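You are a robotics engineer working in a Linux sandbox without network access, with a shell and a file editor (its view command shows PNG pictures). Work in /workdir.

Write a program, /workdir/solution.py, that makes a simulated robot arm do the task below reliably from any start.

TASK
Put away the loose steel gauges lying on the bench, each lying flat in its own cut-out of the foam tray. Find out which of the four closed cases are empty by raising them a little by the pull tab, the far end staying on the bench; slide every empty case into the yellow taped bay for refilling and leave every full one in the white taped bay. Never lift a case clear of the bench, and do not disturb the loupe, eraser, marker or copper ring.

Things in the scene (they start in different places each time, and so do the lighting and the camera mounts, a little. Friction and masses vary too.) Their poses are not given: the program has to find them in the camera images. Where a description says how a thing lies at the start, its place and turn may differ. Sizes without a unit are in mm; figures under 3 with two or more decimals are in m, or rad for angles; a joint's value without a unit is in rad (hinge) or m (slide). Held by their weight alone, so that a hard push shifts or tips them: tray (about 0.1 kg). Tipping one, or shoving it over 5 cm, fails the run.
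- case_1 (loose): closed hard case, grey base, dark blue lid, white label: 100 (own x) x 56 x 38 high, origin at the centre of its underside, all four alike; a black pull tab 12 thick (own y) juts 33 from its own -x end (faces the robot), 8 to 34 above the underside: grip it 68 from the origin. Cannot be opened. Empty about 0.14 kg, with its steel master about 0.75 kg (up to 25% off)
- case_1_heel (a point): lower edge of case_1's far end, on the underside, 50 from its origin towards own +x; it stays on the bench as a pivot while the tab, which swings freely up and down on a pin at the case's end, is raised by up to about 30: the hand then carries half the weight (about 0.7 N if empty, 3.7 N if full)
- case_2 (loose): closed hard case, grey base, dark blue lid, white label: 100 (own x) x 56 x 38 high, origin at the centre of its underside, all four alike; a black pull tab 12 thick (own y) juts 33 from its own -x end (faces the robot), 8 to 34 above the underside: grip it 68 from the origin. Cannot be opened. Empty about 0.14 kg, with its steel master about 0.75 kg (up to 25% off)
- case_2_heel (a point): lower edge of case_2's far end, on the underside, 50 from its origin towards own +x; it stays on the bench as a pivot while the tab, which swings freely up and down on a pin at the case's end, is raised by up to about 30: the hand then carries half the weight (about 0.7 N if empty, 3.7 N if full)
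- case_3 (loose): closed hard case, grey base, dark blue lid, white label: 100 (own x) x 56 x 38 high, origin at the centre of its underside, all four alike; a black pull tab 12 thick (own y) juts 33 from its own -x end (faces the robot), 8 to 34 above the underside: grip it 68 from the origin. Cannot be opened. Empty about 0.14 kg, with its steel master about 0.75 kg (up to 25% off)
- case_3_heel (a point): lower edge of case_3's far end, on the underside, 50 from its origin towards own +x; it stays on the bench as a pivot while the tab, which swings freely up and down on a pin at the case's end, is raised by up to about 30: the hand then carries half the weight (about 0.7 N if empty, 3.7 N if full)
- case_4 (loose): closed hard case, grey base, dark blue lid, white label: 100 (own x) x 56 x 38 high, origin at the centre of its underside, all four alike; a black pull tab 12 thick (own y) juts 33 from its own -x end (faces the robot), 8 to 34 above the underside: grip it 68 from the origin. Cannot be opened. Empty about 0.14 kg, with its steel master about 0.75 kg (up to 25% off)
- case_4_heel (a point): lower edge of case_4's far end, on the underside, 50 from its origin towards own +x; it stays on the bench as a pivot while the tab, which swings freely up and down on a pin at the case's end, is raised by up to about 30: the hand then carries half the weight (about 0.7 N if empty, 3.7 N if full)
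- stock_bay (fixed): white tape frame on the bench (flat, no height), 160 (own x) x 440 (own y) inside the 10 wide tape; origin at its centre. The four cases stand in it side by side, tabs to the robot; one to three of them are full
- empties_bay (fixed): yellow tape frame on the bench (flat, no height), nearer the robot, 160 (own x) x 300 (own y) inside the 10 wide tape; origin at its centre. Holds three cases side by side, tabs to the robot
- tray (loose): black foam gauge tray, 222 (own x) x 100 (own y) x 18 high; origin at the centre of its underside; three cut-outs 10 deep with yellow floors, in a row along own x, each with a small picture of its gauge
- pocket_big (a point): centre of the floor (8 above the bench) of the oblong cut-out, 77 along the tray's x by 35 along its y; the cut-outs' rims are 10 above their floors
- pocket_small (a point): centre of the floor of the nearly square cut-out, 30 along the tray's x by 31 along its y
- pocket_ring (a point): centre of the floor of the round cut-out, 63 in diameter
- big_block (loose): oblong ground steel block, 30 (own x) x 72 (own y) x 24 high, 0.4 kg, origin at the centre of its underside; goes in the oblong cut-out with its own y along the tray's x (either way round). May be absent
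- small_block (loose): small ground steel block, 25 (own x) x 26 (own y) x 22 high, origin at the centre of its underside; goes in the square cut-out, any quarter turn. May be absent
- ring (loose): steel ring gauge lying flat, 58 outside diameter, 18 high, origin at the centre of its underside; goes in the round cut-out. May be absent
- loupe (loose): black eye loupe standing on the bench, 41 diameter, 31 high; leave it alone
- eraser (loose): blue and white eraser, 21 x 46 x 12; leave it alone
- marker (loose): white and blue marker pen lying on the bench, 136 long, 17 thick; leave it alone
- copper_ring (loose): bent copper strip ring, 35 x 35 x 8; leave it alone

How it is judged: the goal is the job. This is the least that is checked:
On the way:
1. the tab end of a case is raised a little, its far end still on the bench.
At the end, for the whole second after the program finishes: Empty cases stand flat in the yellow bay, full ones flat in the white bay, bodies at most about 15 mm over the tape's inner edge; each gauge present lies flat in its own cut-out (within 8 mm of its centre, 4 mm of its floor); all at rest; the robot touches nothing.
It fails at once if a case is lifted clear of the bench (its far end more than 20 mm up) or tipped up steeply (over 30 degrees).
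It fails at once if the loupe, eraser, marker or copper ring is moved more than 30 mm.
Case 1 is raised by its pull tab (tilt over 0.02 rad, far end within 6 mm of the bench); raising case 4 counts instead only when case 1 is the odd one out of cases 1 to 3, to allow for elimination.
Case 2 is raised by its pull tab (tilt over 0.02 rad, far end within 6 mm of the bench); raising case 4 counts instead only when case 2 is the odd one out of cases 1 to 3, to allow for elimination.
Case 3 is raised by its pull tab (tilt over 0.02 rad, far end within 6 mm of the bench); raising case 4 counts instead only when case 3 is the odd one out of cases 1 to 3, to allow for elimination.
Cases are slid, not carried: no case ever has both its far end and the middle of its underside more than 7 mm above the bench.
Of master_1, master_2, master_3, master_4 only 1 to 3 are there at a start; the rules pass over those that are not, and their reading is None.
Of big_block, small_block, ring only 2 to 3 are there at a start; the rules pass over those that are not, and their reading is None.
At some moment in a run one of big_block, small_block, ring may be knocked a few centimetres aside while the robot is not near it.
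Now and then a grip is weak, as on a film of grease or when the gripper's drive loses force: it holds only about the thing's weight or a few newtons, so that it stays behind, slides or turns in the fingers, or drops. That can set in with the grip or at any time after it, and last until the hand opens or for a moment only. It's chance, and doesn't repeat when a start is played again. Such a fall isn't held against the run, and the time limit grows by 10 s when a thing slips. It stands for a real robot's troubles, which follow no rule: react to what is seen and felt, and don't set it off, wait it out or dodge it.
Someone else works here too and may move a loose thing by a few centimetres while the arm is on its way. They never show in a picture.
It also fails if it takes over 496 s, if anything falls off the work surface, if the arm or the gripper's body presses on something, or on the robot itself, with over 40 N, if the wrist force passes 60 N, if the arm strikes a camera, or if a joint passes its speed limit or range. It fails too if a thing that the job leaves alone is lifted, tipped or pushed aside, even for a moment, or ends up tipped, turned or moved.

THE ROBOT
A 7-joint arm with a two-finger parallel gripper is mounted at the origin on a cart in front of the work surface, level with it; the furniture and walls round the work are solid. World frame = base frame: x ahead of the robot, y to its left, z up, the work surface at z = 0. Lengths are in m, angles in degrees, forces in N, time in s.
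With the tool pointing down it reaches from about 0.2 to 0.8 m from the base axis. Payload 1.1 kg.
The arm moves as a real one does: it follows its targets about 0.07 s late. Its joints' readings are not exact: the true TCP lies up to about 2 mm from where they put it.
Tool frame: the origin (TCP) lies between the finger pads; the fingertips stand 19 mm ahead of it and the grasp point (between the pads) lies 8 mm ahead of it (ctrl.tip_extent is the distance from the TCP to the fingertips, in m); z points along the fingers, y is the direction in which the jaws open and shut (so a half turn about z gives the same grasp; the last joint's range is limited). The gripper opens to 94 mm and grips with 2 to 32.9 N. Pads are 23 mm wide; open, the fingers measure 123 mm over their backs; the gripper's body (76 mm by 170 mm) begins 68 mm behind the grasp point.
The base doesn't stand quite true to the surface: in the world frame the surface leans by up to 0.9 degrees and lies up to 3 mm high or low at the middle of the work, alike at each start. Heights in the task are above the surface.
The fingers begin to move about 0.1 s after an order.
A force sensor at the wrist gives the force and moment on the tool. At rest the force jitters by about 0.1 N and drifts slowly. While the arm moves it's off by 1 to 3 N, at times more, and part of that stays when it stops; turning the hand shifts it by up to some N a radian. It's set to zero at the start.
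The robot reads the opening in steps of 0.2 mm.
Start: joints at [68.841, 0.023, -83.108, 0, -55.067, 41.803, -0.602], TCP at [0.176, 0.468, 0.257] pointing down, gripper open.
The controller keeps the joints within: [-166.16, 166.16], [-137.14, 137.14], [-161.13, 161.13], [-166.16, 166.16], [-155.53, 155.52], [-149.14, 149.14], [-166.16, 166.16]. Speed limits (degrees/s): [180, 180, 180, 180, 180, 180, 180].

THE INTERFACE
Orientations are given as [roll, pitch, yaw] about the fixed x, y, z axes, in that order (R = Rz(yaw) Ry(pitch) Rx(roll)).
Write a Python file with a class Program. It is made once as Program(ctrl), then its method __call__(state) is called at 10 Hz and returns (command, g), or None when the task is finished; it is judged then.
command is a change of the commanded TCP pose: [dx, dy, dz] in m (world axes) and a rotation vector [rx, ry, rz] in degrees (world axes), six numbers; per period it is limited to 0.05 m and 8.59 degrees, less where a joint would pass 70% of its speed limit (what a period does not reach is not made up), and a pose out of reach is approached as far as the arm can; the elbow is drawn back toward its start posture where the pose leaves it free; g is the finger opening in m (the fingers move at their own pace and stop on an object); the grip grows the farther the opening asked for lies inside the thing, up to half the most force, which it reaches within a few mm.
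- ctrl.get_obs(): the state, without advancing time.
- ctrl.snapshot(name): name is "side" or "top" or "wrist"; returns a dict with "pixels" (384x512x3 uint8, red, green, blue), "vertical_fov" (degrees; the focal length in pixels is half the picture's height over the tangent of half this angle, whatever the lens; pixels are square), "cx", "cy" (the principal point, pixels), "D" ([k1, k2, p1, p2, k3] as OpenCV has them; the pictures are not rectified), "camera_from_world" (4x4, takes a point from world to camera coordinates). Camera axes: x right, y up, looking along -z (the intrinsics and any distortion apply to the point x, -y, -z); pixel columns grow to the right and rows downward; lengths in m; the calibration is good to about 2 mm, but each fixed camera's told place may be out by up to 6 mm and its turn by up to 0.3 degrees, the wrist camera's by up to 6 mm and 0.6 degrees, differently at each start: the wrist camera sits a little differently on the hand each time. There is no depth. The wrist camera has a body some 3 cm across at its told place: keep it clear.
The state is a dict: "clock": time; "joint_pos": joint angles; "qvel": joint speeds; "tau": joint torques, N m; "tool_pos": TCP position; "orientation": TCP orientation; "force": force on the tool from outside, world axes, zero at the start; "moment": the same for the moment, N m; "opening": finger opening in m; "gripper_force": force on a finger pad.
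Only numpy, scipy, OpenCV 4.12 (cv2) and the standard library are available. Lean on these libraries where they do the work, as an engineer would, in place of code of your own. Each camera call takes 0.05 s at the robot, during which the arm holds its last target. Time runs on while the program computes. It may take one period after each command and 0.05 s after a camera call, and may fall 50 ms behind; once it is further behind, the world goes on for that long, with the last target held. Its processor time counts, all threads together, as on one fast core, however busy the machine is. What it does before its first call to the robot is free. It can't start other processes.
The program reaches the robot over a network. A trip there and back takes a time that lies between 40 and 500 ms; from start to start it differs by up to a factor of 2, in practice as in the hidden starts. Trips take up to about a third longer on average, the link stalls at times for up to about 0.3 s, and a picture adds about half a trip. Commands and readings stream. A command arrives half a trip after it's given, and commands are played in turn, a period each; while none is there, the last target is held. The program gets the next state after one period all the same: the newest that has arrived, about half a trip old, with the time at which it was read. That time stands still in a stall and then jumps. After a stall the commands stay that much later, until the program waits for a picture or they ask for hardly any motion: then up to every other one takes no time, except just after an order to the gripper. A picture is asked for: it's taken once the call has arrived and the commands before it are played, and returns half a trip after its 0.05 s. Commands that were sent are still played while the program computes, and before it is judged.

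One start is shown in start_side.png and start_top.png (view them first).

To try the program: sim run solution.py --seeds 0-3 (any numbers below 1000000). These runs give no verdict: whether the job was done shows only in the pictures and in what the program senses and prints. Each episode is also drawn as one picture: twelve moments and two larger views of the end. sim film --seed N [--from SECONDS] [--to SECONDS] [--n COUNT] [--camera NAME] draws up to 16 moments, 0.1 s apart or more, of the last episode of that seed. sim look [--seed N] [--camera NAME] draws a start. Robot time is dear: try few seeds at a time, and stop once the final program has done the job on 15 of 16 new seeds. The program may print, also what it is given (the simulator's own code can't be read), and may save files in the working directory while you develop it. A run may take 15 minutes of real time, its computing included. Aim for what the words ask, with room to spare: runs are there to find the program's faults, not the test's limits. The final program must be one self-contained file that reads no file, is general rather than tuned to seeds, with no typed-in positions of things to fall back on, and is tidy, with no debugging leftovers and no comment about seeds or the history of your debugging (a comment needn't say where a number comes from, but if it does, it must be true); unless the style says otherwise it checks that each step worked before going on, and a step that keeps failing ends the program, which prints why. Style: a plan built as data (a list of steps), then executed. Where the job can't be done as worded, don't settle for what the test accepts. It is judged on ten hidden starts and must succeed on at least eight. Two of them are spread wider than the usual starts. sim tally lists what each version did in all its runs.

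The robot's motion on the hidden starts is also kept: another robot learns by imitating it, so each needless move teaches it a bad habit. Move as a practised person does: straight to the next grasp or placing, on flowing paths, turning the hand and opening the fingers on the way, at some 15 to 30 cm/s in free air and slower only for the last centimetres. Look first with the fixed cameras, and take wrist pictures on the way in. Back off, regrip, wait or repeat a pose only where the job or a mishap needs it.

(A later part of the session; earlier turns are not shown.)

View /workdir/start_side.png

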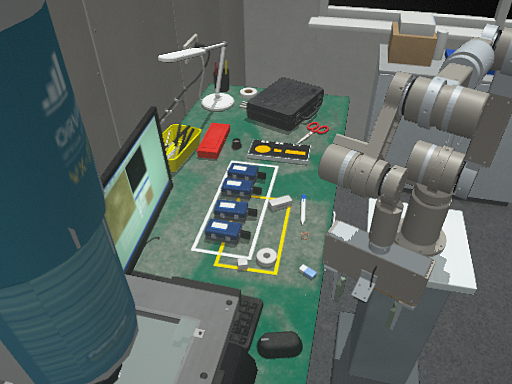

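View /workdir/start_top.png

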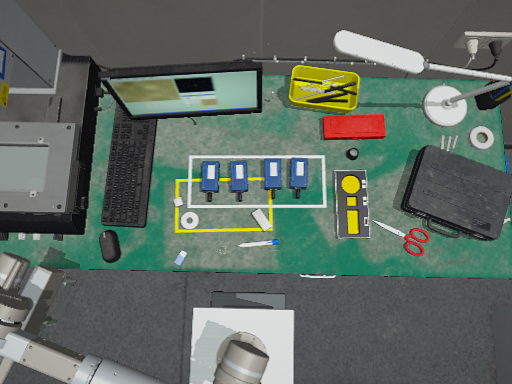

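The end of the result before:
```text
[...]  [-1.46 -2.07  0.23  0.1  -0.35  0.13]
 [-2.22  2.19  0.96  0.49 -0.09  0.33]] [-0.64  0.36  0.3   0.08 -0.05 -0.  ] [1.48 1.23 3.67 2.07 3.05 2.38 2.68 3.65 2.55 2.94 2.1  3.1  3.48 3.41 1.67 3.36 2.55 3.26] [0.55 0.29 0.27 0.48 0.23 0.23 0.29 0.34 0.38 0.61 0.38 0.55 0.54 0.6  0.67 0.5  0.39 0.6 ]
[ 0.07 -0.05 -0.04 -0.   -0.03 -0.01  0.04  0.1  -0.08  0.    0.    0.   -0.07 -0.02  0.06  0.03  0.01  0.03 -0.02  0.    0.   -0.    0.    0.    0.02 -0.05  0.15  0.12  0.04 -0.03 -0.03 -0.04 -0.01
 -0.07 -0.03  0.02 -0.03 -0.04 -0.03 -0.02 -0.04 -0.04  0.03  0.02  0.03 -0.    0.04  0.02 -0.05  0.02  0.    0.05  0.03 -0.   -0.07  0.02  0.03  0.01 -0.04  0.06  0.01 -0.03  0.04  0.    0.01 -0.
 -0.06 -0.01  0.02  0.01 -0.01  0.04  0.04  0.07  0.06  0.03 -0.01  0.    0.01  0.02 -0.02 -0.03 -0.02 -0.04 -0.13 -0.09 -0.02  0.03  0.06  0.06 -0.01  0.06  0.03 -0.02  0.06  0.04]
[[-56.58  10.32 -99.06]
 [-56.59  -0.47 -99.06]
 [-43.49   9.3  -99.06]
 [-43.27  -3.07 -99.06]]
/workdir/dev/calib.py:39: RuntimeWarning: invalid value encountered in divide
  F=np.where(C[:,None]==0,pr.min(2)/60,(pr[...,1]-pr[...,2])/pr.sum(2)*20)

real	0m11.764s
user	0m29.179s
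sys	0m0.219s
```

```bash
cd /workdir/dev; sed -i 's/\*\.3\])/*.3,[(x[7]-19)*30]])/; s/E.size-6/E.size-7/' calib.py; python3 calib.py | tail -29
```

```text
 [ 26.87  50.55 -15.  ]]
3 [-80.14 -53.86  13.59 -13.69   9.69  56.02 -30.87  19.     0.44  11.85  47.14] 0.10556622668544663
3 [-79.98 -53.8   13.58 -13.78   9.68  56.01 -30.85  19.     0.44  11.86  47.13] 0.108387757554711
3 [-80.01 -53.82  13.58 -13.76   9.68  56.01 -30.85  19.     0.44  11.86  47.14] 0.106957024833587
[[ 1.35  2.36  1.83  0.27 -0.34  0.35]
 [ 2.19  1.21  1.24 -0.23 -0.02  0.17]
 [-3.01  3.11  3.7  -0.01 -0.1  -0.22]
 [-1.86 -0.63  0.08  0.03  0.29 -0.4 ]
 [-0.44  2.24  4.34 -0.03 -0.22  0.08]
 [-2.1   2.09 -2.17 -0.12  0.04  0.19]
 [-2.56 -1.28  0.4   0.27  0.07  0.12]
 [ 4.84 -2.29 -2.24  0.29 -0.01  0.16]
 [ 0.37  4.4  -2.35 -0.35  0.03  0.14]
 [-3.63  1.82  0.89  0.29 -0.36 -0.37]
 [ 2.06 -1.1  -2.14 -0.16  0.36 -0.03]
 [-3.05  2.18  2.6   0.19  0.04  0.52]
 [-3.84  2.94 -2.27  0.46  0.3   0.09]
 [ 3.81  5.5   0.07 -0.52 -0.22 -0.39]
 [ 1.18  2.44  2.15  0.3  -0.24 -0.54]
 [ 5.54  3.11 -1.07  0.28  0.07 -0.41]
 [-1.47 -2.09  0.23  0.1  -0.35  0.12]
 [-2.64  4.53  1.4   0.47 -0.09  0.33]] [-0.18  1.7   0.37  0.09 -0.04 -0.01] [3.28 2.79 5.7  1.97 4.9  3.67 2.89 5.8  5.01 4.16 3.17 4.56 5.34 6.69 3.45 6.44 2.56 5.42] [0.56 0.29 0.24 0.49 0.24 0.23 0.31 0.33 0.38 0.6  0.39 0.55 0.55 0.68 0.67 0.5  0.38 0.59]
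[ 0.01  0.01 -0.06 -0.06 -0.06 -0.02 -0.04 -0.02  0.03  0.04  0.1  -0.   -0.04 -0.01 -0.02  0.06  0.01  0.01  0.01 -0.01 -0.06 -0.03 -0.    0.    0.   -0.04  0.07  0.11  0.05 -0.04 -0.03 -0.04  0.
 -0.06 -0.03  0.04 -0.05 -0.03 -0.03 -0.03  0.   -0.03  0.02  0.01  0.04  0.02  0.03  0.03 -0.06  0.04 -0.01  0.05  0.04  0.01 -0.08  0.01  0.08 -0.01 -0.02  0.01  0.03 -0.04  0.04  0.01 -0.01  0.01
 -0.07  0.03 -0.    0.02  0.   -0.01  0.09  0.07  0.09  0.05 -0.01  0.02  0.01  0.02 -0.02 -0.02 -0.03 -0.07 -0.21 -0.04 -0.04  0.06  0.07  0.06 -0.02  0.06  0.03  0.06  0.01  0.  ]
[[-47.49   7.71 -80.01]
 [-47.5   -9.12 -80.01]
 [-27.08   6.11 -80.01]
 [-26.73 -13.17 -80.01]]
/workdir/dev/calib.py:39: RuntimeWarning: invalid value encountered in divide
  F=np.where(C[:,None]==0,pr.min(2)/60,(pr[...,1]-pr[...,2])/pr.sum(2)*20)
```

```bash
cd /workdir/dev; cat > part1.py <<'E'
"""Stow the steel gauges in their tray, weigh the four cases by their tabs, and sort them.

The job is a list of steps (Program.make_plan) that Program.execute carries out and checks.
Inside the program lengths are in mm and angles in degrees, in the bench frame: the world
frame tilted so that the bench top is z = 0.  A thing's pose is (x, y, yaw).
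"""
from collections import deque
from dataclasses import dataclass
from functools import partial

import cv2
import numpy as np
from scipy.ndimage import gaussian_filter1d, map_coordinates
from scipy.optimize import least_squares
from scipy.sparse import csr_matrix
from scipy.sparse.csgraph import dijkstra
from scipy.spatial.transform import Rotation

cv2.setNumThreads(1)


# ---------------------------------------------------------------------------- geometry

def rigid(rotation, translation):
    matrix = np.eye(4)
    matrix[:3, :3] = rotation.as_matrix()
    matrix[:3, 3] = translation
    return matrix


def transform(matrix, points):
    return points @ matrix[:3, :3].T + matrix[:3, 3]


def turn(points, yaw):
    c, s = np.cos(np.radians(yaw)), np.sin(np.radians(yaw))
    return np.asarray(points, float) @ np.array([[c, s], [-s, c]])


def place(points, pose):
    """Points given in the frame `pose`, in the frame that the pose is given in."""
    return turn(points, pose[2]) + pose[:2]


def compose(frame, pose):
    return np.r_[place(pose[:2], frame), frame[2] + pose[2]]


def relative(frame, pose):
    return np.r_[turn(pose[:2] - frame[:2], -frame[2]), wrap(pose[2] - frame[2])]


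def wrap(angle, period=360):
    return (angle + period / 2) % period - period / 2


def apart(a, b):
    return float(np.hypot(a[0] - b[0], a[1] - b[1]))


def at_height(points, z):
    return np.concatenate([points, np.broadcast_to(z, points.shape[:-1])[..., None]], axis=-1)


def box(length, width, x=0.0, y=0.0):
    return np.array([[1, 1], [-1, 1], [-1, -1], [1, -1]]) * [length / 2, width / 2] + [x, y]


def disc(diameter, x=0.0):
    angles = np.linspace(0, 2 * np.pi, 32, endpoint=False)
    return np.c_[np.cos(angles), np.sin(angles)] * diameter / 2 + [x, 0]


def perimeter(polygon, spacing, margin=0.0):
    """Points along an anticlockwise polygon, `margin` short of its corners, and their normals."""
    points, normals = [], []
    for a, b in zip(polygon, np.roll(polygon, -1, axis=0)):
        length = np.linalg.norm(b - a)
        along = (b - a) / length
        count = int(np.ceil((length - 2 * margin) / spacing))
        points.append(a + along * np.linspace(margin, length - margin, count, endpoint=margin > 0)[:, None])
        normals += [(along[1], -along[0])] * count
    return np.vstack(points), np.array(normals)


# The bench's lean, the same at every start, measured by touching it with the fingertips.
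WORLD_FROM_BENCH = rigid(Rotation.from_rotvec([-0.0150, 0.0062, 0]), [0, 0, 2.9])
BENCH_FROM_WORLD = np.linalg.inv(WORLD_FROM_BENCH)
WORK_CENTRE, WORK_REACH = np.array([520.0, -50.0]), np.array([260.0, 420.0])


# ---------------------------------------------------------------------------- models of the things

# Colour channels in which outlines are looked for.
LIGHT, YELLOW, BLUE, COPPER = range(4)


def channel(rgb, which):
    r, g, b = rgb[..., 0], rgb[..., 1], rgb[..., 2]
    if which == LIGHT:
        return np.minimum(np.minimum(r, g), b)
    if which == YELLOW:
        return np.minimum(r, g) - b
    if which == BLUE:
        return b - g
    return 2 * (r - g) - 0.5 * np.abs(g - b)


def edges(polygon, z, colour, inward=False, hides=False, spacing=3.0, margin=2.0):
    """Rows of (x, y, z, normal x, normal y, channel, hides); the channel falls along the normal.

    An edge that `hides` is not where it seems when the camera stands on its outer side.
    """
    points, normals = perimeter(polygon, spacing, margin if len(polygon) == 4 else 0.0)
    return np.c_[at_height(points, z), -normals if inward else normals,
                 np.tile([colour, hides], (len(points), 1))]


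@dataclass
class Shape:
    edges: np.ndarray
    outline: np.ndarray
    height: float
    symmetry: float = 360.0     # the turn after which it looks the same; 0 if round


@dataclass
class Gauge:
    shape: Shape
    grips: dict                 # hand yaw relative to the gauge -> width between the jaws
    tip_height: float           # fingertips above its underside, so that they clear the foam
    pocket: np.ndarray          # its pose in the tray's frame
    floor: np.ndarray           # outline of the yellow floor of its pocket


def bay_shape(width, colour):
    return Shape(np.vstack([edges(box(180, width + 20), 0, colour, spacing=6),
                            edges(box(160, width), 0, colour, inward=True, spacing=6)]), box(160, width), 0)


def tray_shape(open_pockets):
    floors = [edges(GAUGES[name].floor, 8.5, YELLOW, hides=True, spacing=2.5) for name in open_pockets]
    return Shape(np.vstack([edges(box(222, 100), TRAY_TOP, LIGHT, inward=True, spacing=4)] + floors),
                 box(226, 104), TRAY_TOP)


TRAY_TOP = 18.0
GAUGES = {
    "big_block": Gauge(Shape(edges(box(30, 72), 24, LIGHT, spacing=2), box(30, 72), 24, 180),
                       {90: 30, 270: 30}, 10.5, np.array([-61.0, 0, 90]), box(75, 33, -61)),
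    "ring": Gauge(Shape(np.vstack([edges(disc(58), 18, LIGHT), edges(disc(20), 18, LIGHT, inward=True)[::2]]),
                        disc(58), 18, 0),
                  {yaw: 58 for yaw in range(0, 360, 10)}, 8.5, np.array([64.5, 0, 0]), disc(61.5, 64.5)),
    "small_block": Gauge(Shape(edges(box(25.5, 25.5), 22, LIGHT, spacing=1.5), box(25.5, 25.5), 22, 90),
                         {yaw: 25.5 for yaw in range(0, 360, 90)}, 10.5, np.array([7.0, 0, 0]), box(28, 29.5, 7)),
}
BAYS = {"white": bay_shape(440, LIGHT), "yellow": bay_shape(300, YELLOW)}
CASE = Shape(np.vstack([edges(box(46.5, 21.5, 11.9, -2.9), 38, LIGHT, spacing=2),
                        edges(box(100, 56), 35, BLUE, hides=True, margin=6)]), box(100, 56), 38)
TAB = box(33, 12, -66.5)
CLUTTER = {
    "marker": Shape(np.vstack([edges(box(100, 14, -8), 10, LIGHT), edges(box(24, 16, 56), 10, BLUE, spacing=2)]),
                    box(138, 19), 12),
    "eraser": Shape(np.vstack([edges(box(46, 21), 12, LIGHT), edges(box(30, 21, 8), 12, BLUE)]), box(48, 23), 12),
    "copper_ring": Shape(np.vstack([edges(disc(33), 6, COPPER), edges(disc(19), 6, COPPER, inward=True)]),
                         disc(38), 6, 0),
    "loupe": Shape(np.vstack([edges(disc(41), 20, LIGHT, inward=True), edges(disc(24), 20, LIGHT)[::2]]),
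                   disc(48), 20, 0),
}


# ---------------------------------------------------------------------------- vision

class View:
    """One picture with its camera model."""

    def __init__(self, shot):
        self.rgb = cv2.GaussianBlur(shot["pixels"].astype(np.float32), (0, 0), 0.6)
        self.clear = np.full(self.rgb.shape[:2], 255, np.uint8)
        self.focal = self.rgb.shape[0] / 2 / np.tan(np.radians(shot["vertical_fov"]) / 2)
        self.centre = np.array([shot["cx"], shot["cy"]])
        self.k1 = shot["D"][0]
        world_from_camera = np.linalg.inv(shot["camera_from_world"])
        world_from_camera[:3, 3] *= 1000
        self.pose = BENCH_FROM_WORLD @ world_from_camera

    def project(self, points, pose=None):
        local = transform(np.linalg.inv(self.pose if pose is None else pose), points)
        ray = local[..., :2] * [1, -1] / -local[..., 2:]
        radius2 = np.minimum((ray ** 2).sum(-1, keepdims=True), 2.0)
        return self.focal * ray * (1 + self.k1 * radius2) + self.centre

    def read(self, pixels):
        """Colours at a 2-D array of pixel positions, and whether each is in clear view."""
        pixels = pixels.astype(np.float32)
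        return (cv2.remap(self.rgb, pixels, None, cv2.INTER_LINEAR, borderMode=cv2.BORDER_REPLICATE),
                cv2.remap(self.clear, pixels, None, cv2.INTER_NEAREST) > 0)

    def hide(self, points):
        """Mark what lies behind the hull of these points as out of view."""
        hull = cv2.convexHull(np.round(self.project(points)).astype(np.int32))
        cv2.fillConvexPoly(self.clear, hull, 0)

    def share_seen(self, shape, pose):
        pixels = self.project(at_height(place(shape.edges[:, :2], pose), shape.edges[:, 2]))
        return self.read(pixels[None])[1].mean()

    def rectify(self, centre, reach, z, cell):
        """The plane at height z about `centre`, rows along x: grid points, colours, visibility."""
        axes = [c + cell * np.arange(-np.ceil(r / cell), np.ceil(r / cell) + 1)
                for c, r in zip(centre, np.broadcast_to(reach, 2))]
        grid = np.stack(np.meshgrid(*axes, indexing="ij"), axis=-1)
        return grid, *self.read(self.project(at_height(grid, z)))


def steepest_fall(profiles, offsets, span):
    """Where along each row the value falls most within `span` samples, and by how much."""
    fall = profiles[:, :-span] - profiles[:, span:]
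    peak = fall.max(axis=1)
    near = np.abs(np.arange(fall.shape[1]) - fall.argmax(axis=1)[:, None]) <= span
    weight = np.maximum(fall - 0.6 * peak[:, None], 0) * near
    middle = (offsets[:-span] + offsets[span:]) / 2
    return weight @ middle / (weight.sum(axis=1) + 1e-9), peak


def search(view, shape, centre, reach, yaws, cell, base=0.0, count=1):
    """The best poses of a shape near `centre`, by correlating its edges with colour gradients."""
    half = int(np.linalg.norm(shape.edges[:, :2], axis=1).max() / cell) + 2
    grid, rgb, seen = view.rectify(centre[:2], np.asarray(reach) + half * cell, base + shape.height, cell)
    seen = cv2.erode(seen.astype(np.uint8), np.ones((3, 3)))
    colours, layer = np.unique(shape.edges[:, 5].astype(int), return_inverse=True)
    falls = []
    for colour in colours:
        image = cv2.GaussianBlur(channel(rgb, colour), (0, 0), 0.8)
        fall = -np.dstack([cv2.Sobel(image, -1, 0, 1), cv2.Sobel(image, -1, 1, 0)]) / 8
        falls.append(fall * (seen / np.sqrt((fall ** 2).sum(-1) + 7.0 ** 2))[..., None])
    falls = np.dstack(falls)
    scores = []
    for yaw in yaws:
        kernel = np.zeros((2 * half + 1, 2 * half + 1, len(colours), 2), np.float32)
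        rows, columns = np.round(turn(shape.edges[:, :2], yaw) / cell).astype(int).T + half
        np.add.at(kernel, (rows, columns, layer), turn(shape.edges[:, 3:5], yaw) / len(layer))
        scores.append(cv2.matchTemplate(falls, kernel.reshape(*kernel.shape[:2], -1), cv2.TM_CCORR))
    best, which = np.max(scores, axis=0), np.argmax(scores, axis=0)
    found = []
    for _ in range(count):
        _, score, _, (column, row) = cv2.minMaxLoc(best)
        found.append((score, np.r_[grid[row + half, column + half], yaws[which[row, column]]]))
        cv2.circle(best, (column, row), int(np.ptp(shape.outline, axis=0).min() * 0.8 / cell), -1, -1)
    return found


def measure_edges(view, rows, points, normals, reach, pixel):
    """Offsets of the pictured edges from `points` along `normals`, and which ones are usable."""
    offsets = np.arange(-reach - pixel, reach + 1.01 * pixel, pixel / 3)
    rgb, seen = view.read(view.project(points[:, None] + normals[:, None] * offsets[:, None]))
    profiles = np.empty(seen.shape)
    for colour in np.unique(rows[:, 5]):
        profiles[rows[:, 5] == colour] = channel(rgb[rows[:, 5] == colour], colour)
    offset, fall = steepest_fall(profiles, offsets, 6)
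    sight = view.pose[:3, 3] - points
    hidden = (rows[:, 6] > 0) & ((sight * normals).sum(axis=1) > 0.05 * sight[:, 2])
    usable = seen.all(axis=1) & ~hidden
    return offset, usable & (fall > 12), usable


def refine(view, shape, pose, base=0.0):
    """Fit a shape's edges to the picture.  Returns the pose and the share of edges that agree."""
    rows, pose = shape.edges, pose.copy()
    pixel = (view.pose[2, 3] - base - shape.height) / view.focal
    for reach in (max(3.0, 1.5 * pixel), max(2.0, pixel), 2 * pixel if pixel < 1 else pixel):
        arms, normals = turn(rows[:, :2], pose[2]), turn(rows[:, 3:5], pose[2])
        offset, found, usable = measure_edges(view, rows, at_height(arms + pose[:2], rows[:, 2] + base),
                                              at_height(normals, 0.0), reach, pixel)
        lever = np.radians(arms[:, 0] * normals[:, 1] - arms[:, 1] * normals[:, 0]) * (shape.symmetry > 0)
        jacobian, weight = np.c_[normals, lever], found * 1.0
        for _ in range(6):
            step = np.linalg.solve(jacobian.T @ (jacobian * weight[:, None]) + 0.05 * np.eye(3),
                                   jacobian.T @ (weight * offset))
            error = offset - jacobian @ step
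            weight = found / (1 + (error / (0.7 * min(pixel, 1.5))) ** 2)
        pose += step
    return pose, (found & (np.abs(error) < max(0.8, 0.5 * pixel))).sum() / max(usable.sum(), 20)


def all_yaws(shape, step):
    return np.arange(0, shape.symmetry or step, step)
E
cat > t1.py <<'E'
from part1 import *
import pickle,glob,time
np.set_printoptions(precision=2,suppress=True,linewidth=200)
D=[pickle.load(open(f,'rb')) for f in sorted(glob.glob('../data/s[01]_*'))]
ims=[]
for k,d in enumerate(D):
    t=time.process_time();v=View(d['top']);out=[];s=''
    g,im,_=v.rectify(WORK_CENTRE,WORK_REACH,15,1.7);im=np.ascontiguousarray(im.astype('u1'))
    def go(n,sh,yaws,count=1,keep=1,hide=True,c=WORK_CENTRE,r=WORK_REACH,cell=3):
        global s
        f=search(v,sh,c,r,yaws,cell,count=count);s+=' %s'%n[:3]
        for i,(sc,p) in enumerate(f):
            p2,q=refine(v,sh,p);s+=' %.2f/%.2f'%(sc,q)
            if i<keep and (n not in GAUGES or sc>.6):
                cv2.polylines(im,[np.round((place(sh.outline,p2)-g[0,0])[:,::-1]/1.7*8).astype('i4')],True,(255,0,255),1,cv2.LINE_AA,3)
                if hide:v.hide(at_height(place(sh.outline,p2),sh.height))
                res=p2
        return f[0][1]
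    go('white',BAYS['white'],np.arange(-12,12.1,2),hide=False);y=go('yellow',BAYS['yellow'],np.arange(-12,12.1,2),hide=False)
    go('case',CASE,np.arange(-24,25,6),5,4);go('tray',tray_shape(GAUGES),np.arange(0,360,6))
    for n in ('marker','eraser','loupe'):go(n,CLUTTER[n],all_yaws(CLUTTER[n],8 if n=='marker' else 15),2)
    for n in GAUGES:go(n,GAUGES[n].shape,all_yaws(GAUGES[n].shape,10),2)
    go('cop',CLUTTER['copper_ring'],[0],2,c=y,r=[190,260],cell=2)
    print(k,'%.2fs'%(time.process_time()-t),s);ims.append(im[::-1,::-1])
ims+=[ims[0]*0]*6
for k in range(2):cv2.imwrite('../pics/o%d.png'%k,np.vstack([np.hstack(ims[k*20+i*4:k*20+i*4+4]) for i in range(5)])[...,::-1])
E
OMP_NUM_THREADS=1 OPENBLAS_NUM_THREADS=1 python3 t1.py
```

View /workdir/pics/o0.png

```text
0 3.71s  whi 0.94/0.96 yel 0.77/0.80 cas 0.94/0.97 0.94/0.93 0.94/1.00 0.93/0.98 0.50/0.64 tra 0.66/0.63 mar 0.91/0.92 0.79/0.00 era 0.85/0.97 0.69/0.50 lou 0.62/0.59 0.58/0.44 big 0.85/0.87 0.71/0.50 rin 0.98/0.95 0.52/0.47 sma 0.92/0.98 0.66/0.72 cop 0.54/0.24 0.36/0.23
1 3.58s  whi 0.97/0.94 yel 0.74/0.76 cas 0.93/1.00 0.92/1.00 0.92/1.00 0.92/1.00 0.48/0.38 tra 0.76/0.70 mar 0.92/0.93 0.79/0.05 era 0.84/0.99 0.58/0.19 lou 0.71/0.57 0.46/0.49 big 0.94/1.00 0.78/0.52 rin 0.97/1.00 0.59/0.29 sma 0.94/1.00 0.66/0.67 cop 0.66/0.52 0.38/0.27
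2 3.58s  whi 0.85/0.88 yel 0.63/0.65 cas 0.93/1.00 0.93/1.00 0.93/1.00 0.92/1.00 0.47/0.40 tra 0.72/0.73 mar 0.91/0.89 0.78/0.05 era 0.83/0.93 0.61/0.37 lou 0.65/0.42 0.57/0.29 big 0.92/0.97 0.69/0.77 rin 0.97/1.00 0.53/0.47 sma 0.68/0.38 0.64/0.37 cop 0.57/0.49 0.47/0.31
3 3.62s  whi 0.98/1.00 yel 0.92/0.90 cas 0.93/1.00 0.92/1.00 0.92/1.00 0.91/1.00 0.46/0.30 tra 0.76/0.71 mar 0.91/0.92 0.80/0.00 era 0.83/0.97 0.61/0.39 lou 0.50/0.51 0.49/0.40 big 0.95/1.00 0.77/0.58 rin 0.97/1.00 0.48/0.18 sma 0.92/1.00 0.84/0.45 cop 0.52/0.62 0.35/0.30
4 3.90s  whi 0.93/0.91 yel 0.78/0.80 cas 0.94/1.00 0.94/1.00 0.94/1.00 0.93/1.00 0.51/0.14 tra 0.72/0.68 mar 0.90/0.93 0.74/0.24 era 0.84/0.90 0.59/0.51 lou 0.74/0.47 0.58/0.43 big 0.88/0.86 0.67/0.49 rin 0.55/0.54 0.50/0.23 sma 0.91/1.00 0.70/0.45 cop 0.43/0.44 0.40/0.39
5 3.87s  whi 0.92/0.86 yel 0.96/0.89 cas 0.93/1.00 0.93/1.00 0.93/1.00 0.92/1.00 0.45/0.37 tra 0.57/0.62 mar 0.91/0.93 0.78/0.42 era 0.82/0.99 0.66/0.69 lou 0.74/0.49 0.51/0.41 big 0.94/1.00 0.70/0.50 rin 0.98/1.00 0.54/0.50 sma 0.93/1.00 0.69/0.71 cop 0.39/0.50 0.38/0.48
6 3.72s  whi 0.88/0.91 yel 0.93/0.94 cas 0.92/1.00 0.91/1.00 0.91/1.00 0.91/1.00 0.48/0.33 tra 0.61/0.63 mar 0.89/0.91 0.76/0.59 era 0.80/0.89 0.69/0.66 lou 0.64/0.46 0.43/0.33 big 0.96/1.00 0.71/0.73 rin 0.96/1.00 0.49/0.49 sma 0.92/1.00 0.67/0.35 cop 0.42/0.38 0.38/0.32
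7 3.24s  whi 0.96/0.99 yel 0.80/0.73 cas 0.94/1.00 0.93/1.00 0.93/1.00 0.91/1.00 0.46/0.36 tra 0.78/0.70 mar 0.88/0.92 0.77/0.46 era 0.85/0.96 0.63/0.44 lou 0.55/0.54 0.43/0.33 big 0.96/1.00 0.70/0.73 rin 0.99/1.00 0.58/0.28 sma 0.91/1.00 0.68/0.65 cop 0.38/0.34 0.38/0.28
8 3.98s  whi 0.91/1.00 yel 0.91/0.92 cas 0.92/1.00 0.91/1.00 0.91/1.00 0.91/1.00 0.47/0.32 tra 0.64/0.67 mar 0.92/0.89 0.77/0.44 era 0.87/0.89 0.65/0.50 lou 0.62/0.44 0.57/0.41 big 0.86/0.88 0.78/0.50 rin 0.97/1.00 0.51/0.49 sma 0.79/0.35 0.77/0.80 cop 0.40/0.48 0.38/0.31
9 4.22s  whi 0.94/0.97 yel 0.96/0.98 cas 0.94/1.00 0.93/1.00 0.93/1.00 0.92/1.00 0.47/0.29 tra 0.69/0.68 mar 0.91/0.91 0.75/0.73 era 0.82/1.00 0.62/0.51 lou 0.66/0.40 0.41/0.38 big 0.92/0.99 0.69/0.72 rin 0.52/0.51 0.48/0.35 sma 0.93/1.00 0.70/0.60 cop 0.46/0.36 0.40/0.27
10 5.36s  whi 0.93/0.97 yel 0.68/0.76 cas 0.93/1.00 0.93/1.00 0.93/0.98 0.92/1.00 0.49/0.39 tra 0.57/0.55 mar 0.91/0.89 0.76/0.00 era 0.83/1.00 0.56/0.44 lou 0.58/0.55 0.51/0.30 big 0.67/0.58 0.59/0.46 rin 0.92/0.93 0.49/0.42 sma 0.93/1.00 0.63/0.27 cop 0.62/0.67 0.37/0.31
11 3.71s  whi 0.96/0.99 yel 0.87/0.85 cas 0.95/1.00 0.94/1.00 0.94/1.00 0.93/0.99 0.49/0.37 tra 0.68/0.66 mar 0.88/0.93 0.78/0.55 era 0.89/1.00 0.57/0.17 lou 0.51/0.42 0.48/0.36 big 0.93/1.00 0.67/0.32 rin 0.97/1.00 0.57/0.35 sma 0.94/1.00 0.83/0.40 cop 0.70/0.64 0.35/0.38
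12 3.89s  whi 0.94/0.98 yel 0.93/0.95 cas 0.93/1.00 0.93/1.00 0.93/1.00 0.92/1.00 0.46/0.43 tra 0.54/0.61 mar 0.90/0.90 0.77/0.05 era 0.85/0.99 0.58/0.44 lou 0.69/0.66 0.53/0.30 big 0.92/1.00 0.73/0.43 rin 0.97/1.00 0.50/0.49 sma 0.95/1.00 0.80/0.76 cop 0.41/0.41 0.36/0.38
13 2.87s  whi 0.96/1.00 yel 0.96/0.95 cas 0.92/1.00 0.92/1.00 0.91/1.00 0.91/1.00 0.47/0.33 tra 0.67/0.67 mar 0.92/0.92 0.75/0.54 era 0.84/0.87 0.67/0.50 lou 0.49/0.52 0.46/0.38 big 0.95/1.00 0.82/0.52 rin 0.96/1.00 0.47/0.47 sma 0.81/0.40 0.74/0.52 cop 0.59/0.66 0.36/0.29
14 3.15s  whi 0.92/0.77 yel 0.98/0.98 cas 0.94/1.00 0.93/1.00 0.93/0.94 0.93/0.97 0.50/0.36 tra 0.69/0.64 mar 0.88/0.93 0.74/0.76 era 0.87/0.90 0.59/0.50 lou 0.71/0.49 0.50/0.36 big 0.95/1.00 0.69/0.50 rin 0.51/0.47 0.50/0.36 sma 0.94/0.97 0.74/0.43 cop 0.63/0.61 0.37/0.30
15 3.90s  whi 0.91/1.00 yel 0.94/0.96 cas 0.92/1.00 0.92/1.00 0.92/1.00 0.92/1.00 0.48/0.34 tra 0.53/0.56 mar 0.90/0.88 0.77/0.38 era 0.81/0.90 0.70/0.73 lou 0.64/0.59 0.41/0.25 big 0.94/0.99 0.74/0.14 rin 0.96/1.00 0.50/0.49 sma 0.68/0.47 0.64/0.33 cop 0.35/0.35 0.34/0.27
16 3.96s  whi 0.86/0.86 yel 0.80/0.82 cas 0.94/1.00 0.94/1.00 0.92/1.00 0.92/1.00 0.48/0.33 tra 0.63/0.65 mar 0.91/0.94 0.75/0.42 era 0.82/0.93 0.60/0.43 lou 0.77/0.60 0.51/0.35 big 0.96/0.98 0.63/0.56 rin 0.97/1.00 0.57/0.40 sma 0.69/0.53 0.65/0.28 cop 0.44/0.42 0.38/0.36
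17 3.45s  whi 0.96/0.99 yel 0.88/0.82 cas 0.92/1.00 0.91/0.98 0.91/1.00 0.90/1.00 0.46/0.39 tra 0.60/0.63 mar 0.91/0.88 0.79/0.48 era 0.89/1.00 0.62/0.43 lou 0.70/0.55 0.45/0.26 big 0.92/1.00 0.62/0.56 rin 0.54/0.25 0.50/0.30 sma 0.91/1.00 0.63/0.72 cop 0.46/0.52 0.38/0.28
18 3.24s  whi 0.82/0.83 yel 0.97/0.98 cas 0.93/1.00 0.93/1.00 0.93/1.00 0.91/1.00 0.46/0.37 tra 0.71/0.65 mar 0.91/0.95 0.78/0.65 era 0.83/0.96 0.71/0.73 lou 0.54/0.51 0.43/0.42 big 0.73/0.57 0.69/0.71 rin 0.97/0.89 0.49/0.49 sma 0.91/0.63 0.70/0.53 cop 0.68/0.70 0.47/0.38
19 2.66s  whi 0.96/0.89 yel 0.96/0.79 cas 0.93/1.00 0.93/1.00 0.92/1.00 0.90/1.00 0.61/0.50 tra 0.69/0.62 mar 0.91/0.89 0.75/0.00 era 0.81/0.99 0.55/0.50 lou 0.54/0.39 0.49/0.44 big 0.90/0.97 0.68/0.79 rin 0.98/1.00 0.48/0.46 sma 0.92/1.00 0.64/0.57 cop 0.42/0.28 0.36/0.29
20 2.84s  whi 0.92/0.90 yel 0.91/0.86 cas 0.94/1.00 0.93/1.00 0.93/1.00 0.92/1.00 0.46/0.36 tra 0.68/0.65 mar 0.92/0.91 0.76/0.55 era 0.85/1.00 0.62/0.41 lou 0.64/0.34 0.54/0.57 big 0.93/1.00 0.67/0.78 rin 0.97/1.00 0.58/0.51 sma 0.89/1.00 0.81/0.33 cop 0.59/0.45 0.36/0.30
21 2.92s  whi 0.97/1.00 yel 0.92/0.88 cas 0.94/1.00 0.93/1.00 0.92/0.99 0.92/1.00 0.47/0.39 tra 0.57/0.61 mar 0.92/0.93 0.77/0.48 era 0.84/0.99 0.61/0.40 lou 0.62/0.34 0.56/0.46 big 0.91/1.00 0.83/0.23 rin 0.97/1.00 0.46/0.53 sma 0.95/1.00 0.64/0.40 cop 0.51/0.54 0.35/0.36
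22 3.58s  whi 0.97/0.98 yel 0.97/0.98 cas 0.94/0.97 0.94/0.94 0.93/1.00 0.93/0.95 0.53/0.36 tra 0.70/0.70 mar 0.92/0.92 0.78/0.76 era 0.85/0.97 0.68/0.57 lou 0.56/0.34 0.50/0.29 big 0.92/1.00 0.62/0.53 rin 0.57/0.31 0.51/0.33 sma 0.91/1.00 0.84/0.42 cop 0.67/0.60 0.36/0.32
23 3.81s  whi 0.96/0.99 yel 0.92/0.90 cas 0.94/1.00 0.94/1.00 0.94/1.00 0.93/1.00 0.48/0.30 tra 0.72/0.69 mar 0.91/0.91 0.77/0.54 era 0.84/0.96 0.61/0.51 lou 0.74/0.49 0.53/0.44 big 0.95/1.00 0.74/0.53 rin 0.97/1.00 0.57/0.40 sma 0.95/1.00 0.80/0.62 cop 0.35/0.43 0.34/0.32
24 3.73s  whi 0.88/0.92 yel 0.95/0.96 cas 0.94/1.00 0.93/1.00 0.93/1.00 0.90/1.00 0.48/0.36 tra 0.71/0.59 mar 0.89/0.94 0.74/0.43 era 0.85/0.97 0.54/0.53 lou 0.52/0.38 0.46/0.41 big 0.87/0.88 0.62/0.53 rin 0.96/1.00 0.57/0.29 sma 0.81/0.27 0.66/0.35 cop 0.58/0.38 0.37/0.25
25 3.64s  whi 0.95/1.00 yel 0.92/0.92 cas 0.94/1.00 0.94/1.00 0.93/1.00 0.93/1.00 0.48/0.08 tra 0.58/0.59 mar 0.90/0.89 0.77/0.80 era 0.76/0.76 0.58/0.63 lou 0.72/0.53 0.59/0.49 big 0.94/1.00 0.64/0.38 rin 0.96/1.00 0.55/0.49 sma 0.70/0.70 0.64/0.65 cop 0.39/0.43 0.35/0.29
26 3.49s  whi 0.95/0.99 yel 0.97/0.97 cas 0.94/1.00 0.93/1.00 0.93/1.00 0.93/1.00 0.48/0.36 tra 0.70/0.62 mar 0.92/0.96 0.78/0.39 era 0.84/0.99 0.68/0.71 lou 0.65/0.40 0.51/0.45 big 0.76/0.86 0.75/0.57 rin 0.97/1.00 0.60/0.40 sma 0.92/0.98 0.73/0.47 cop 0.59/0.55 0.46/0.29
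27 3.65s  whi 0.90/0.92 yel 0.92/0.92 cas 0.93/1.00 0.93/1.00 0.93/1.00 0.93/1.00 0.49/0.37 tra 0.70/0.68 mar 0.91/0.87 0.81/0.87 era 0.86/0.97 0.68/0.41 lou 0.65/0.55 0.46/0.35 big 0.95/1.00 0.62/0.48 rin 0.45/0.30 0.44/0.26 sma 0.80/0.88 0.65/0.58 cop 0.49/0.48 0.37/0.38
28 4.70s  whi 0.97/0.93 yel 0.97/0.97 cas 0.93/1.00 0.93/1.00 0.93/1.00 0.92/1.00 0.49/0.43 tra 0.61/0.62 mar 0.91/0.91 0.74/0.37 era 0.85/0.86 0.54/0.50 lou 0.66/0.42 0.52/0.39 big 0.93/1.00 0.68/0.41 rin 0.51/0.47 0.48/0.19 sma 0.94/1.00 0.71/0.67 cop 0.57/0.67 0.36/0.22
29 3.98s  whi 0.95/0.88 yel 0.85/0.82 cas 0.93/1.00 0.92/1.00 0.92/1.00 0.92/0.97 0.51/0.41 tra 0.65/0.69 mar 0.89/0.87 0.75/0.10 era 0.87/0.99 0.60/0.27 lou 0.59/0.35 0.47/0.41 big 0.94/1.00 0.76/0.34 rin 0.50/0.46 0.50/0.43 sma 0.84/0.35 0.79/0.87 cop 0.56/0.51 0.37/0.33
30 4.41s  whi 0.93/0.91 yel 0.95/0.88 cas 0.92/1.00 0.92/1.00 0.92/1.00 0.92/1.00 0.53/0.27 tra 0.63/0.53 mar 0.91/0.87 0.80/0.86 era 0.83/0.91 0.65/0.41 lou 0.52/0.40 0.48/0.29 big 0.95/1.00 0.71/0.72 rin 0.97/1.00 0.51/0.33 sma 0.93/1.00 0.82/0.33 cop 0.65/0.42 0.41/0.36
31 3.49s  whi 0.85/0.86 yel 0.84/0.89 cas 0.92/1.00 0.92/1.00 0.92/1.00 0.91/0.96 0.47/0.33 tra 0.51/0.62 mar 0.92/0.93 0.79/0.60 era 0.84/0.93 0.61/0.47 lou 0.68/0.46 0.48/0.45 big 0.97/1.00 0.72/0.84 rin 0.51/0.49 0.50/0.38 sma 0.94/1.00 0.65/0.70 cop 0.48/0.51 0.37/0.43
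32 3.35s  whi 0.93/0.97 yel 0.91/0.92 cas 0.95/1.00 0.94/1.00 0.94/1.00 0.94/1.00 0.46/0.43 tra 0.69/0.70 mar 0.90/0.91 0.76/0.05 era 0.78/0.91 0.58/0.50 lou 0.51/0.47 0.50/0.52 big 0.64/0.37 0.64/0.45 rin 0.98/0.97 0.54/0.49 sma 0.79/0.72 0.71/0.60 cop 0.41/0.36 0.35/0.35
33 3.71s  whi 0.92/0.94 yel 0.90/0.85 cas 0.94/1.00 0.94/1.00 0.94/1.00 0.93/1.00 0.58/0.45 tra 0.75/0.54 mar 0.91/0.93 0.72/0.00 era 0.84/0.99 0.59/0.41 lou 0.60/0.51 0.47/0.36 big 0.94/0.91 0.75/0.81 rin 0.97/1.00 0.56/0.26 sma 0.72/0.55 0.68/0.38 cop 0.59/0.65 0.38/0.37
```

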